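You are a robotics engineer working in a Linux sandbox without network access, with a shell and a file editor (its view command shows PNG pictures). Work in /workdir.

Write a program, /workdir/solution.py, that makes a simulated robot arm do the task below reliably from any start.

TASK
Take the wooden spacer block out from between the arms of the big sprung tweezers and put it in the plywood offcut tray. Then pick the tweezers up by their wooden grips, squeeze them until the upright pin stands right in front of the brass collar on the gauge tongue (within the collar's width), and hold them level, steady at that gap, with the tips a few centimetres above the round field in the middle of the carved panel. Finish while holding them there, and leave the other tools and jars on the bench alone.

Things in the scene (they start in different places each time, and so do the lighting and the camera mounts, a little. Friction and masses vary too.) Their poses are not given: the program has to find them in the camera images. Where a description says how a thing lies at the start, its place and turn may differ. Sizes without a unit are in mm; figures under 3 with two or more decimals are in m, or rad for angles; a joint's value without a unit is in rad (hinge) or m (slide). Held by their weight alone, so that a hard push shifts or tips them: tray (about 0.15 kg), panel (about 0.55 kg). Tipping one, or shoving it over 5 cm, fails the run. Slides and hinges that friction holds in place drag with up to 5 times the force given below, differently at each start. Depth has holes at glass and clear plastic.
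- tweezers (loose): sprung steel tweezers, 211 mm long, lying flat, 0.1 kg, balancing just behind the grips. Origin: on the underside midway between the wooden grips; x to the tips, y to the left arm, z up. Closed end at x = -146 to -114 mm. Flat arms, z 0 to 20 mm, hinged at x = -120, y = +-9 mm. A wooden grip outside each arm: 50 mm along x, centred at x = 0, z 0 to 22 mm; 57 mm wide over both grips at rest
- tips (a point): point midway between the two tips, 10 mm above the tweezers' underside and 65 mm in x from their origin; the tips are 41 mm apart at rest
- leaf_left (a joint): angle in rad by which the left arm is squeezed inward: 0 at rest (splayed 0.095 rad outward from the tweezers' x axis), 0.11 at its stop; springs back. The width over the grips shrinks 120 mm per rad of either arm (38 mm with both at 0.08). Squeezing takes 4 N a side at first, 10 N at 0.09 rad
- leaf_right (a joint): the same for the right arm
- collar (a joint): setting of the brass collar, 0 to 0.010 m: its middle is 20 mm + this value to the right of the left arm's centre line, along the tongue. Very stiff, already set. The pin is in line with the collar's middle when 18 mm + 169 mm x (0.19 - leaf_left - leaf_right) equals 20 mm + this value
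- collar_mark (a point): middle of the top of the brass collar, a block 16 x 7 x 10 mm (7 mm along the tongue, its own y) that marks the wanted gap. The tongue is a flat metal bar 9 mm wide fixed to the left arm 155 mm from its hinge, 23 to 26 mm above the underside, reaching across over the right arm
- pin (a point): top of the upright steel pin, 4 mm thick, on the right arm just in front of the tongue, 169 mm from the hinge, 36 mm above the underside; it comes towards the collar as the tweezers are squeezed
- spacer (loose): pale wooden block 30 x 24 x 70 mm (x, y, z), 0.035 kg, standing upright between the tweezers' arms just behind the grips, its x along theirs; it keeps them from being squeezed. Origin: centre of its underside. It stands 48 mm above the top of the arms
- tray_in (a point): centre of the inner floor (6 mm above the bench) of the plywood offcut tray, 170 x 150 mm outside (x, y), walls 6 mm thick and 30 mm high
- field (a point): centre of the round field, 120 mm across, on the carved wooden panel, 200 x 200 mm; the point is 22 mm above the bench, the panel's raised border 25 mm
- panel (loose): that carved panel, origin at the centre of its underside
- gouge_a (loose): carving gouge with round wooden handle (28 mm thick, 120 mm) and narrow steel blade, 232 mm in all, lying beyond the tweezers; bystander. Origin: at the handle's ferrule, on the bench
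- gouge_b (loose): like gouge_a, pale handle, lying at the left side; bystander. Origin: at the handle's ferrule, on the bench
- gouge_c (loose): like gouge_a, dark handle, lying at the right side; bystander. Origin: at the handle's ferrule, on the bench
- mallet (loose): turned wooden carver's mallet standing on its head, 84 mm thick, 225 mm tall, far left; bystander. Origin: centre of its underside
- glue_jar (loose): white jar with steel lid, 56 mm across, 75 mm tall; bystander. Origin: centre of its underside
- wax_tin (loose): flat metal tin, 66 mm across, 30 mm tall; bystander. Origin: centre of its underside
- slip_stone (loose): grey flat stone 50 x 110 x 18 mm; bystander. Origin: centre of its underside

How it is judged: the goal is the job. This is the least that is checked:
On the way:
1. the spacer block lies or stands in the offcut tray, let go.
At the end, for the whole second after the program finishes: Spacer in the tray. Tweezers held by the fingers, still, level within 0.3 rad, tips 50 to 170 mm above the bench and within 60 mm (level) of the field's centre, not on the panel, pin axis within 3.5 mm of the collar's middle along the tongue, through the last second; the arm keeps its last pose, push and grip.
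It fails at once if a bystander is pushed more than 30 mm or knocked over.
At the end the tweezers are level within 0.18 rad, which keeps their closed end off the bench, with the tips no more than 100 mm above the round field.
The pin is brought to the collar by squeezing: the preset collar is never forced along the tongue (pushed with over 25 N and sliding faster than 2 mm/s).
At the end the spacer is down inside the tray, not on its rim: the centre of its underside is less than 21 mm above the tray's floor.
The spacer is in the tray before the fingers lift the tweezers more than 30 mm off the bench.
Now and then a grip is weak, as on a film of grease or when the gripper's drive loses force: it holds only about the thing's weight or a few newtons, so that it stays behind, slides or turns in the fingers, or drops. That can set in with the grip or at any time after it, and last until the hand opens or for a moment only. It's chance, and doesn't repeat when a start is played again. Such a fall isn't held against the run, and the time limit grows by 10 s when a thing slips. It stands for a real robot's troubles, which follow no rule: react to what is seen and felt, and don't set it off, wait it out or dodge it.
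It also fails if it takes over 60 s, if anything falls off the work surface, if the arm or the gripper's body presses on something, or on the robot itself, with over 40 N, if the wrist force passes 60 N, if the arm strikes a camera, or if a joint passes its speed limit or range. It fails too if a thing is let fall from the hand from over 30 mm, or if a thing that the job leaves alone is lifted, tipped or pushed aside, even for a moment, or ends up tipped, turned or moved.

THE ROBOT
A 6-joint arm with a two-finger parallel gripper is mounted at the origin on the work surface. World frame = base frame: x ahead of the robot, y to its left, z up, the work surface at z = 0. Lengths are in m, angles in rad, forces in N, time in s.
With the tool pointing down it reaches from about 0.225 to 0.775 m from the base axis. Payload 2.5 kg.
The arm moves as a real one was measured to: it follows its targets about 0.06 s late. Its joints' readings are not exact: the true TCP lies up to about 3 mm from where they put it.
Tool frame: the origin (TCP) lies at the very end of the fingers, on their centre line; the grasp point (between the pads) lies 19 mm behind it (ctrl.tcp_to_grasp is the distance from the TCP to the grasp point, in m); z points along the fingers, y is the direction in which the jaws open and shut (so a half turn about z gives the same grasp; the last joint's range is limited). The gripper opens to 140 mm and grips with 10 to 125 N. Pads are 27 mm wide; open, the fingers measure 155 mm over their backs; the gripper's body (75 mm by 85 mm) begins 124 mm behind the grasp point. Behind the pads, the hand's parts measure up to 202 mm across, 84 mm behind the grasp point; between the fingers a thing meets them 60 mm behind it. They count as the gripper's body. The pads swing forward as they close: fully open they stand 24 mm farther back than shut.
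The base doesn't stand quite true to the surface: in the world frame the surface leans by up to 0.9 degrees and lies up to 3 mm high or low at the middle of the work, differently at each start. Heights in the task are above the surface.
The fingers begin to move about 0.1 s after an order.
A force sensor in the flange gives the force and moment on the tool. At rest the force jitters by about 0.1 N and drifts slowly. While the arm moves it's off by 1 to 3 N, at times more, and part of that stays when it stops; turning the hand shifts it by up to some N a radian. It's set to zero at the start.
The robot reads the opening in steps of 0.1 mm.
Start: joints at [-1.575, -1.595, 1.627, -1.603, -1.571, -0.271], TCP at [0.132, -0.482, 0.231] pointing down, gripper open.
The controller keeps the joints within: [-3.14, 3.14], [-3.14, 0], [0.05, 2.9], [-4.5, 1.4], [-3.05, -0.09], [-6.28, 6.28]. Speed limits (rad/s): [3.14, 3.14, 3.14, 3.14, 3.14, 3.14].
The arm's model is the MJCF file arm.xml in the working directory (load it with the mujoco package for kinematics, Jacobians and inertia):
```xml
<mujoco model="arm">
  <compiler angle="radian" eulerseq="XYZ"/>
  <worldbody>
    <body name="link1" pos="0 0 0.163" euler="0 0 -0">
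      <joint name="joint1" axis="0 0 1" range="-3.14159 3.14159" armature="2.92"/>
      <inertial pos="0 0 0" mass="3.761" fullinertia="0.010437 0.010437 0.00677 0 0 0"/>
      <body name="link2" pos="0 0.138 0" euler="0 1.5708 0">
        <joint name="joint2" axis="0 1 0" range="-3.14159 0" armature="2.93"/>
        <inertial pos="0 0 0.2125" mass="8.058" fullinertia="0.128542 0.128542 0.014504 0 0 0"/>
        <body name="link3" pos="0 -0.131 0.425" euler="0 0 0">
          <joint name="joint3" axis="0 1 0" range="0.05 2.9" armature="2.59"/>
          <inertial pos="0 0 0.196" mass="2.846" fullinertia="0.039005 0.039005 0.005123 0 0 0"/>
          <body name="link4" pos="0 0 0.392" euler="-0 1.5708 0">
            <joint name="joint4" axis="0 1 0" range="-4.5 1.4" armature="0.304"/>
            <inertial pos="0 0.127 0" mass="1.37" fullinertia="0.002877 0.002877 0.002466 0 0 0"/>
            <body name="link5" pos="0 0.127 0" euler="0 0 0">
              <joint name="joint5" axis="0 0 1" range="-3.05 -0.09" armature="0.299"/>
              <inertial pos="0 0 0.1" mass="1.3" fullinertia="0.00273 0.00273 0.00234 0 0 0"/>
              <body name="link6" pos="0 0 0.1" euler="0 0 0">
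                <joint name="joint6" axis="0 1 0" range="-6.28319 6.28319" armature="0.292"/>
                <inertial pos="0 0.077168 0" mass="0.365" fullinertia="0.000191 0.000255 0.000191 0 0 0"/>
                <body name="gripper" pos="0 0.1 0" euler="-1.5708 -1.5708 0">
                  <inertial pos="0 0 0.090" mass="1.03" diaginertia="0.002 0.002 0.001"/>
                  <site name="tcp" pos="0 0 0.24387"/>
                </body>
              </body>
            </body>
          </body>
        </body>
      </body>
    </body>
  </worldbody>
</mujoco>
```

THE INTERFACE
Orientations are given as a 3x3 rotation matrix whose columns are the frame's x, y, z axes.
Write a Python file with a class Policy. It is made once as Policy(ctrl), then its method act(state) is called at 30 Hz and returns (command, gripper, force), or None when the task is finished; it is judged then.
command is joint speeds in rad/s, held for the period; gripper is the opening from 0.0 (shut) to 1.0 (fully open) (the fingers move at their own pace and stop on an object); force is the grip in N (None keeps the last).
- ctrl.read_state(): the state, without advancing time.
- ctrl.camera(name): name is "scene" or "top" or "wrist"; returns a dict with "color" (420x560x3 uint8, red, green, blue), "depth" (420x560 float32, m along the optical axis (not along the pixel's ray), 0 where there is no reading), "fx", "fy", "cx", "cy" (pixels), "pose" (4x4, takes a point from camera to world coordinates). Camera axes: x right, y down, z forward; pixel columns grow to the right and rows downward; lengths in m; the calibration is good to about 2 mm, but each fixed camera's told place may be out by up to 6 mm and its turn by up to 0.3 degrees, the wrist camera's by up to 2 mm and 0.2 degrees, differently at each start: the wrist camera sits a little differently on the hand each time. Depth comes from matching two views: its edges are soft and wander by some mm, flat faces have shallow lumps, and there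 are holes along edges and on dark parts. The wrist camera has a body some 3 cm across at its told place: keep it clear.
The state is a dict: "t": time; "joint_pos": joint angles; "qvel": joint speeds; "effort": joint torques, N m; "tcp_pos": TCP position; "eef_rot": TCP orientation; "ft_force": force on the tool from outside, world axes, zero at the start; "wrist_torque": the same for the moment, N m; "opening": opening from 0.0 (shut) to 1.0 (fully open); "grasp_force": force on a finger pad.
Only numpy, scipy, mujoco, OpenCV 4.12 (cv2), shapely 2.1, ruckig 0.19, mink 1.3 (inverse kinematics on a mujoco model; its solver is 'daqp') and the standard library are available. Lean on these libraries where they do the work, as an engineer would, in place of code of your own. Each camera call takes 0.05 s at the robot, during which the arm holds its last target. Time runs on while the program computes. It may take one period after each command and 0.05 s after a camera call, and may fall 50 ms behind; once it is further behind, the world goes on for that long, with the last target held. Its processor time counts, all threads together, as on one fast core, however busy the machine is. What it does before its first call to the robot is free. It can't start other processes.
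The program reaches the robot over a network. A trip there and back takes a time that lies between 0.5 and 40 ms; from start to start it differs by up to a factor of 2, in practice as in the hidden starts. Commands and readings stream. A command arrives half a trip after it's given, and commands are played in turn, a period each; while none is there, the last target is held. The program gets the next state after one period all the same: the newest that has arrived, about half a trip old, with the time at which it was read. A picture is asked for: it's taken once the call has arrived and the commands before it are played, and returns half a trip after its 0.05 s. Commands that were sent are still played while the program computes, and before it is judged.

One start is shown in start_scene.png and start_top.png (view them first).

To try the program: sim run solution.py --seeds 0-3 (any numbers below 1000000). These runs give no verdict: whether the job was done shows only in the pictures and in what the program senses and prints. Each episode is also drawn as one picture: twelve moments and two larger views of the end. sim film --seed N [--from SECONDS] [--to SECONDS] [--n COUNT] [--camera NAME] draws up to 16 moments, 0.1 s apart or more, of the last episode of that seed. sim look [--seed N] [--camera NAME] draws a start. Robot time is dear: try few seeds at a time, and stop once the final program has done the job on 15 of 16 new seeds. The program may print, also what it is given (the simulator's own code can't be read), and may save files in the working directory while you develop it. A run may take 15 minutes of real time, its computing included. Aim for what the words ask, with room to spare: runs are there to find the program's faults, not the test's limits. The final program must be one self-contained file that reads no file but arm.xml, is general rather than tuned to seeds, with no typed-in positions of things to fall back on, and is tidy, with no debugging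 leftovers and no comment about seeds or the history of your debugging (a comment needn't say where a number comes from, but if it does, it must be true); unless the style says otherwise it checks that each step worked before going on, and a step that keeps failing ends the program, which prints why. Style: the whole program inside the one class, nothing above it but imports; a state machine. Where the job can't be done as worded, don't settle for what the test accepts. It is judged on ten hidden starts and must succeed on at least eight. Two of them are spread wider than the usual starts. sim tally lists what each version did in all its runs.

```bash
cd /workdir; ls -la; cat arm.xml | head -50; sim --help; nproc; python -V
```

View /workdir/start_scene.png

View /workdir/start_top.png

```text
total 648
drwxr-xr-x  3 agent agent   4096 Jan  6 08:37 .
drwxr-xr-x 23 root  root    4096 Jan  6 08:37 ..
-rw-r--r--  1 agent agent   1910 Jan  1  1970 arm.xml
drwxr-xr-x  2 agent agent   4096 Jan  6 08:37 pics
-rw-r--r--  1 agent agent 362229 Jan  1  1970 start_scene.png
-rw-r--r--  1 agent agent 281412 Jan  1  1970 start_top.png
<mujoco model="arm">
  <compiler angle="radian" eulerseq="XYZ"/>
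  <worldbody>
    <body name="link1" pos="0 0 0.163" euler="0 0 -0">
      <joint name="joint1" axis="0 0 1" range="-3.14159 3.14159" armature="2.92"/>
      <inertial pos="0 0 0" mass="3.761" fullinertia="0.010437 0.010437 0.00677 0 0 0"/>
      <body name="link2" pos="0 0.138 0" euler="0 1.5708 0">
        <joint name="joint2" axis="0 1 0" range="-3.14159 0" armature="2.93"/>
        <inertial pos="0 0 0.2125" mass="8.058" fullinertia="0.128542 0.128542 0.014504 0 0 0"/>
        <body name="link3" pos="0 -0.131 0.425" euler="0 0 0">
          <joint name="joint3" axis="0 1 0" range="0.05 2.9" armature="2.59"/>
          <inertial pos="0 0 0.196" mass="2.846" fullinertia="0.039005 0.039005 0.005123 0 0 0"/>
          <body name="link4" pos="0 0 0.392" euler="-0 1.5708 0">
            <joint name="joint4" axis="0 1 0" range="-4.5 1.4" armature="0.304"/>
            <inertial pos="0 0.127 0" mass="1.37" fullinertia="0.002877 0.002877 0.002466 0 0 0"/>
            <body name="link5" pos="0 0.127 0" euler="0 0 0">
              <joint name="joint5" axis="0 0 1" range="-3.05 -0.09" armature="0.299"/>
              <inertial pos="0 0 0.1" mass="1.3" fullinertia="0.00273 0.00273 0.00234 0 0 0"/>
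              <body name="link6" pos="0 0 0.1" euler="0 0 0">
                <joint name="joint6" axis="0 1 0" range="-6.28319 6.28319" armature="0.292"/>
                <inertial pos="0 0.077168 0" mass="0.365" fullinertia="0.000191 0.000255 0.000191 0 0 0"/>
                <body name="gripper" pos="0 0.1 0" euler="-1.5708 -1.5708 0">
                  <inertial pos="0 0 0.090" mass="1.03" diaginertia="0.002 0.002 0.001"/>
                  <site name="tcp" pos="0 0 0.24387"/>
                </body>
              </body>
            </body>
          </body>
        </body>
      </body>
    </body>
  </worldbody>
</mujoco>usage: sim [-h] {run,look,film,tally} ...

positional arguments:
  {run,look,film,tally}

options:
  -h, --help            show this help message and exit
4
Python 3.13.15
```

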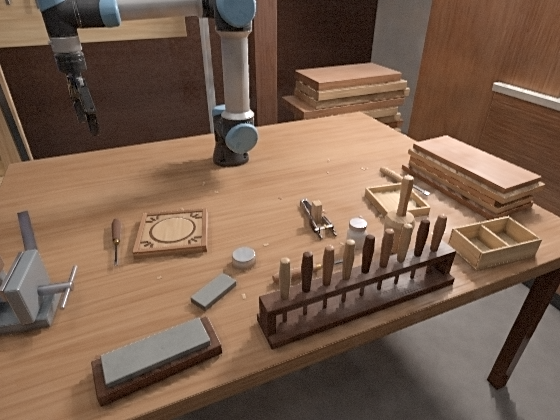

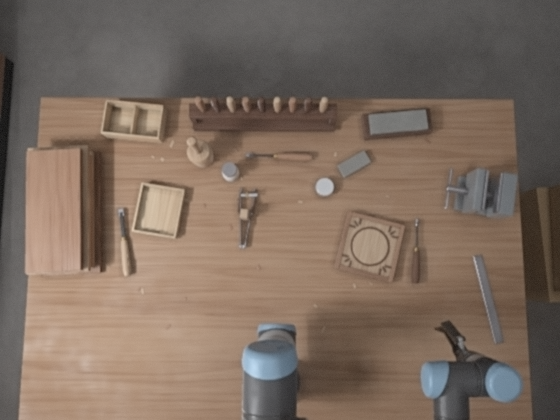

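```bash
cd /workdir; sim run --help; sim look --help; sim film --help; sim tally --help; ls pics; for s in 0 1 2 3 4 5; do sim look --seed $s --camera top; done; sim look --seed 0 --camera wrist; ls pics
```

```text
usage: sim run [-h] [--seeds SEEDS] [--film] program

positional arguments:
  program

options:
  -h, --help     show this help message and exit
  --seeds SEEDS
  --film
usage: sim look [-h] [--seed SEED] [--camera CAMERA]

options:
  -h, --help       show this help message and exit
  --seed SEED
  --camera CAMERA
usage: sim film [-h] [--seed SEED] [--from START] [--to STOP] [--n N]
                [--camera CAMERA]

options:
  -h, --help       show this help message and exit
  --seed SEED
  --from START
  --to STOP
  --n N
  --camera CAMERA
usage: sim tally [-h] [program]

positional arguments:
  program

options:
  -h, --help  show this help message and exit
picture: /workdir/pics/look_1.png
picture: /workdir/pics/look_2.png
picture: /workdir/pics/look_3.png
picture: /workdir/pics/look_4.png
picture: /workdir/pics/look_5.png
picture: /workdir/pics/look_6.png
picture: /workdir/pics/look_7.png
look_1.png
look_2.png
look_3.png
look_4.png
look_5.png
look_6.png
look_7.png
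```

```bash
cd /workdir; python -c "
import cv2,numpy as np
im=[cv2.imread(f'pics/look_{i}.png') for i in range(1,8)]
print([i.shape for i in im])
cv2.imwrite('m.png',np.vstack([np.hstack(im[:3]),np.hstack(im[3:6])]))"
```

View /workdir/m.png

View /workdir/pics/look_7.png

```text
[(420, 560, 3), (420, 560, 3), (420, 560, 3), (420, 560, 3), (420, 560, 3), (420, 560, 3), (420, 560, 3)]
```

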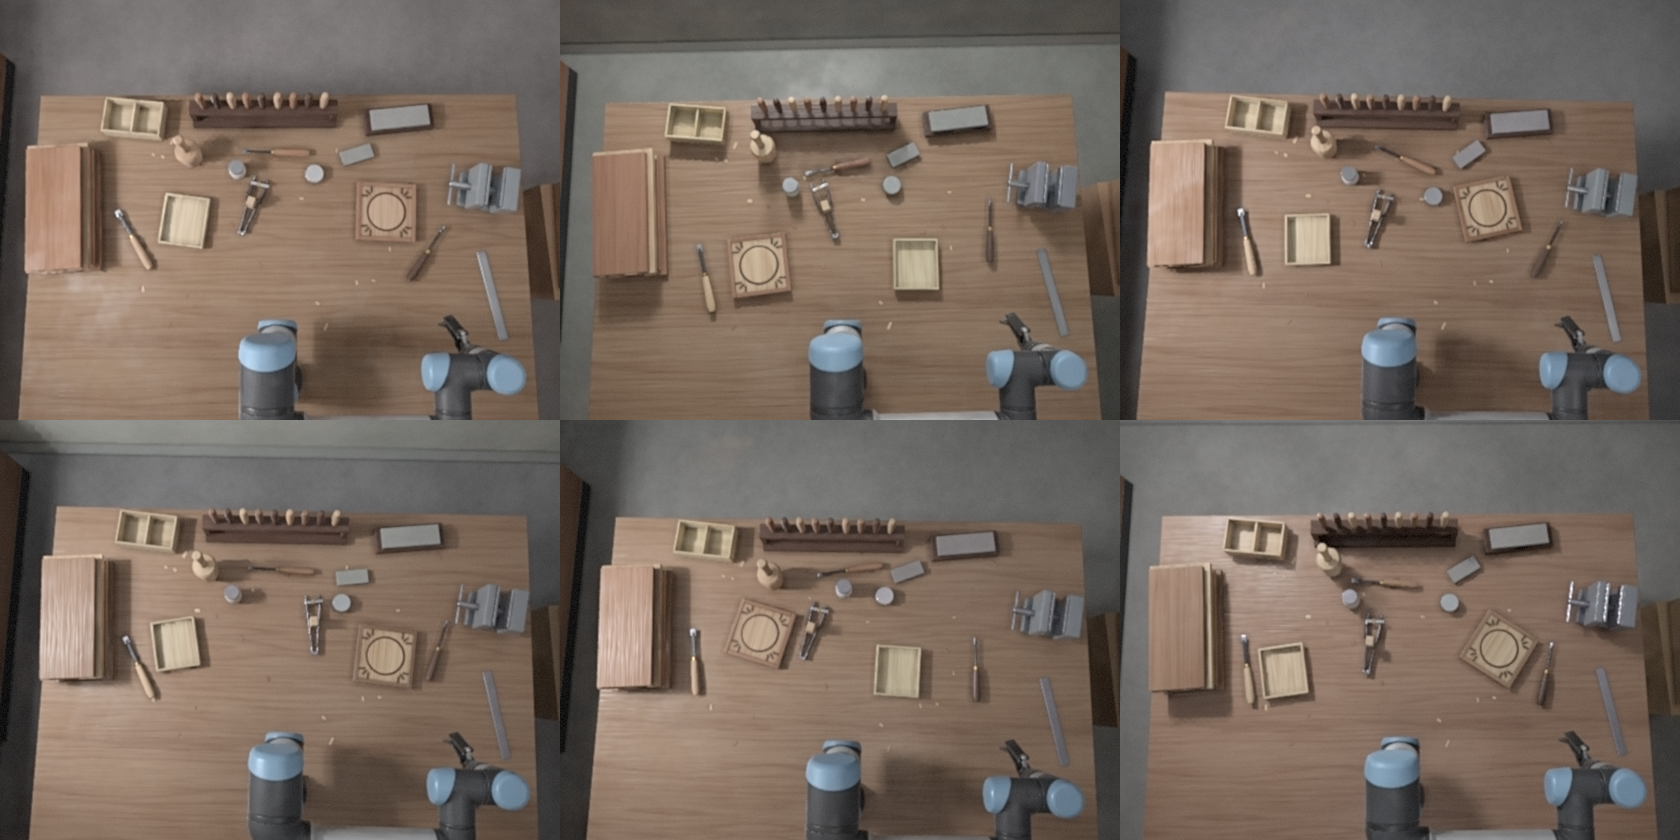

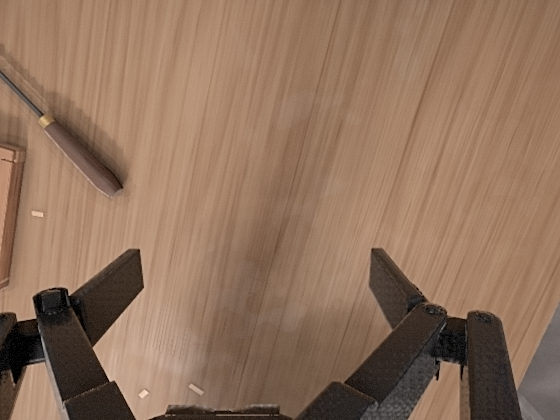

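```bash
cd /workdir; mkdir -p dev data; cat > dev/grab.py <<'E'
import numpy as np, pickle, os, time
class Policy:
    def __init__(s, ctrl):
        s.c=ctrl
    def act(s, st):
        d={n:s.c.camera(n) for n in ('top','scene','wrist')}
        d['top2']=s.c.camera('top')
        d['st']=st
        k=len(os.listdir('/workdir/data'))
        pickle.dump(d,open(f'/workdir/data/start_{k}.pkl','wb'))
        print(st)
        for n in ('top','scene','wrist'): print(n,{k:v for k,v in d[n].items() if k not in('color','depth')})
        print([a for a in dir(s.c) if a[0]!='_'], s.c.tcp_to_grasp)
        return None
E
time sim run dev/grab.py --seeds 0; ls data
```

```text
seed 0: ran (1.5 s)
  peaks (forces smoothed over 0.04 s; joint_speed as a share of its limit): {'wrist_N': 0.02, 'joint_speed': 0.0}
  printed:
    {'t': 0.0, 'joint_pos': array([-1.575312, -1.5945  ,  1.627212, -1.6035  , -1.5708  , -0.27132 ]), 'qvel': array([ 7.04206299e-04, -4.57775500e-04, -1.52609047e-03, -9.13130172e-04,
           -9.11176739e-04,  1.04573399e-05]), 'effort': array([-1.03265833e-01, -2.22423169e+01, -2.37350830e+01, -2.68604242e+00,
           -9.51807685e-03,  9.54544419e-03]), 'tcp_pos': array([ 0.13182211, -0.48231448,  0.23119296]), 'eef_rot': array([[ 2.63650183e-01, -9.64618360e-01, -3.63556670e-06],
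           [-9.64618360e-01, -2.63650183e-01,  8.34329694e-06],
           [-9.00661524e-06,  1.30722262e-06, -1.00000000e+00]]), 'ft_force': array([0., 0., 0.]), 'wrist_torque': array([-5.29362701e-05, -7.44830232e-04,  4.50555553e-04]), 'grasp_force': 0.0, 'opening': 1.0005}
    top {'fx': 473.804331371354, 'fy': 473.804331371354, 'cx': 288.33937263433955, 'cy': 212.91549570408154, 'pose': array([[-0.00733002, -0.99104497,  0.13332717,  0.33773524],
           [-0.99994516,  0.00826173,  0.00643623, -0.04305876],
           [-0.00748011, -0.13327268, -0.99105118,  1.62516789],
           [ 0.        ,  0.        ,  0.        ,  1.        ]])}
    scene {'fx': 381.83995381359546, 'fy': 381.83995381359546, 'cx': 281.56083599251025, 'cy': 211.22499800993594, 'pose': array([[ 0.38345486,  0.51146406, -0.76900383,  1.42726054],
           [ 0.92348072, -0.20145386,  0.32649611, -0.39580236],
           [ 0.01207223, -0.83535672, -0.54957566,  0.68863593],
           [ 0.        ,  0.        ,  0.        ,  1.        ]])}
    wrist {'fx': 346.680759204278, 'fy': 346.680759204278, 'cx': 282.80047682962567, 'cy': 215.1109833437528, 'pose': array([[-0.96452897, -0.25593273, -0.06467072,  0.13725278],
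           [-0.2639747 ,  0.93410384,  0.24034844, -0.5684551 ],
           [-0.00110387,  0.24889446, -0.96852998,  0.4549376 ],
           [ 0.        ,  0.        ,  0.        ,  1.        ]])}
    ['Unreachable', 'camera', 'read_state', 'tcp_to_grasp'] 0.0188
1 run
start_0.pkl

real	0m3.242s
user	0m0.029s
sys	0m0.000s
```

```bash
cd /workdir; cat > dev/util.py <<'E'
import numpy as np, cv2, pickle
def cloud(c):
    d=c['depth']; v,u=np.indices(d.shape)
    p=np.stack([(u-c['cx'])/c['fx']*d,(v-c['cy'])/c['fy']*d,d],-1)
    return p@c['pose'][:3,:3].T+c['pose'][:3,3], d>0
def hm(c,lo=-.01,hi=.08):
    p,ok=cloud(c)
    im=cv2.applyColorMap(np.clip((p[...,2]-lo)/(hi-lo)*255,0,255).astype(np.uint8),cv2.COLORMAP_TURBO)
    im[~ok]=0
    return im
E
python -c "
from dev.util import *
d=pickle.load(open('data/start_0.pkl','rb'))
a=np.vstack([np.hstack([d[n]['color'][...,::-1],hm(d[n])]) for n in ('top','scene','wrist')])
cv2.imwrite('m.png',cv2.resize(a,None,fx=1.4,fy=1.4))
"
```

View /workdir/m.png

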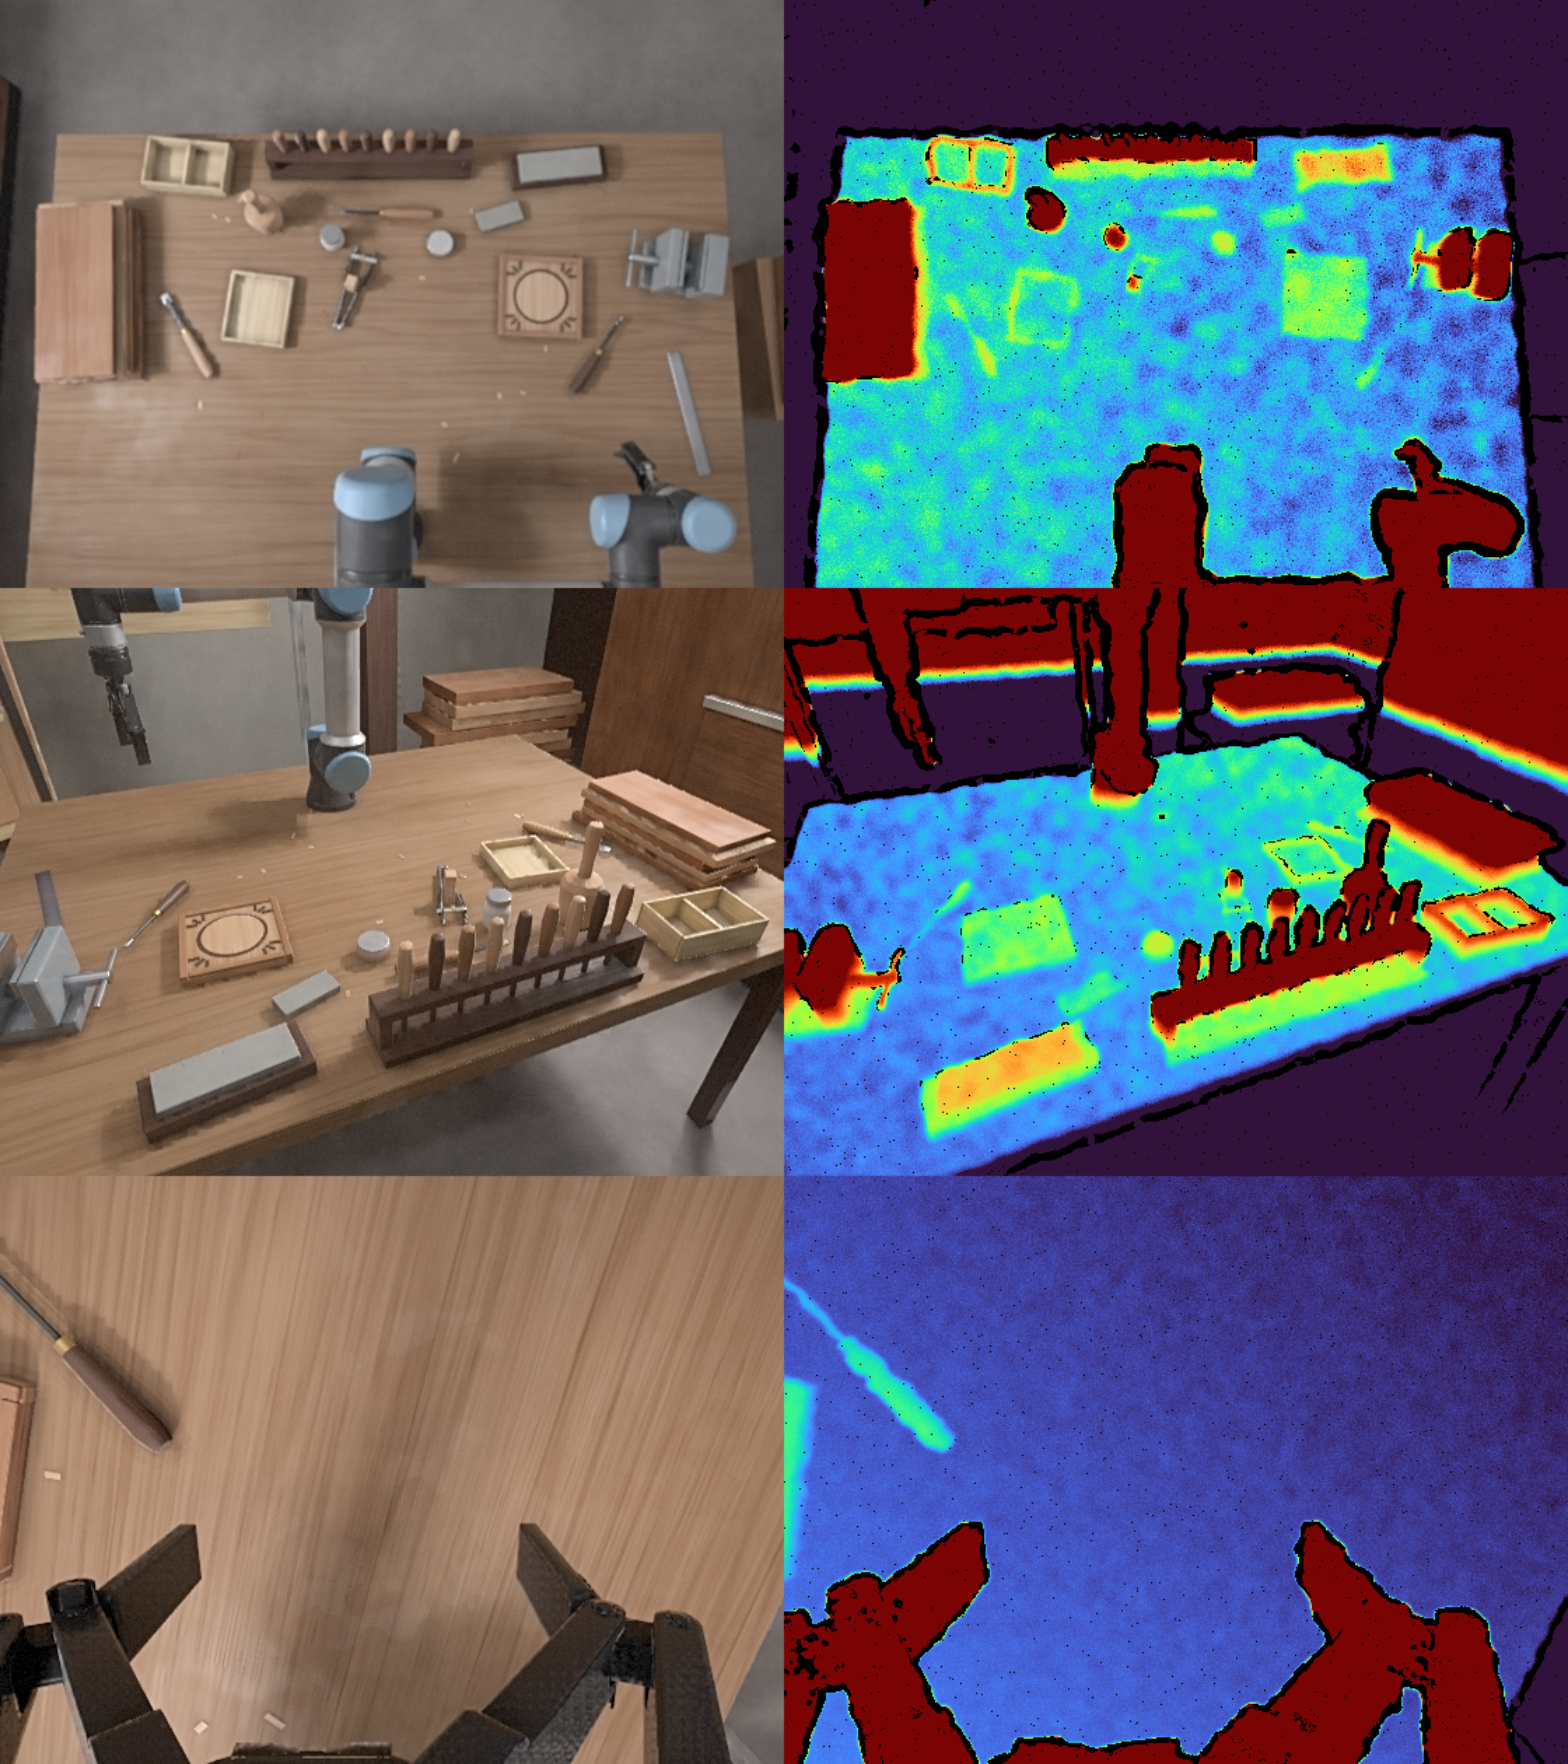

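```bash
cd /workdir; sed -i '/print(/d' dev/grab.py; sim run dev/grab.py --seeds 1-7 | tail -3; ls data; python -c "
from dev.util import *
def ortho(c,res=.004):
    p,ok=cloud(c); p=p[ok]
    m=(abs(p[:,2])<.03)&(np.hypot(p[:,0],p[:,1])<.8)&(p[:,0]>.1)
    q=p[m]; A=np.c_[q[:,:2],np.ones(len(q))]; k=np.ones(len(q),bool)
    for tol in (.012,.008,.006,.006):
        co=np.linalg.lstsq(A[k],q[k,2],rcond=None)[0]; k=abs(A@co-q[:,2])<tol
    print(co.round(4))
    h=p[:,2]-p[:,:2]@co[:2]-co[2]
    i=((.9-p[:,0])/res).astype(int); j=((.7-p[:,1])/res).astype(int)
    m=(i>=0)&(i<200)&(j>=0)&(j<350)
    S=np.zeros((200,350));N=S.copy();np.add.at(S,(i[m],j[m]),h[m]);np.add.at(N,(i[m],j[m]),1)
    H=cv2.GaussianBlur(S,(0,0),.7)/(cv2.GaussianBlur(N,(0,0),.7)+1e-6)
    return cv2.resize(cv2.applyColorMap(np.clip((H+.01)/.09*255,0,255).astype(np.uint8),cv2.COLORMAP_TURBO),None,fx=1.5,fy=1.5)
r=[]
for k in range(8):
    d=pickle.load(open(f'data/start_{k}.pkl','rb'))
    r.append(np.hstack([ortho(d['top']),ortho(d['scene'])]))
cv2.imwrite('m.png',np.hstack([np.vstack(r[:4]),np.vstack(r[4:])]))
print(np.std((d['top']['depth']-d['top2']['depth'])[(d['top']['depth']>0)&(d['top2']['depth']>0)&(d['top']['depth']<1.7)]))
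"
```

View /workdir/m.png

```text
seed 7: ran (1.5 s)
  peaks (forces smoothed over 0.04 s; joint_speed as a share of its limit): {'wrist_N': 0.02, 'joint_speed': 0.0}
7 run
start_0.pkl
start_1.pkl
start_2.pkl
start_3.pkl
start_4.pkl
start_5.pkl
start_6.pkl
start_7.pkl
[0.0017 0.0093 0.0114]
[-0.0023  0.0124  0.0138]
[ 0.0081  0.0109 -0.0003]
[ 0.0052  0.0157 -0.0036]
[ 0.0141  0.0011 -0.0166]
[ 0.019   0.003  -0.0161]
[-0.0069 -0.0032  0.0007]
[-0.0109 -0.001   0.0142]
[-0.0113  0.0039  0.0131]
[-0.0114  0.0029  0.0027]
[ 0.0015  0.0127 -0.0055]
[-0.002   0.0121  0.0003]
[-0.0076 -0.0012  0.007 ]
[-0.0059  0.0033  0.004 ]
[ 0.0128  0.0116 -0.0069]
[0.0032 0.0135 0.0023]
0.006781318
```

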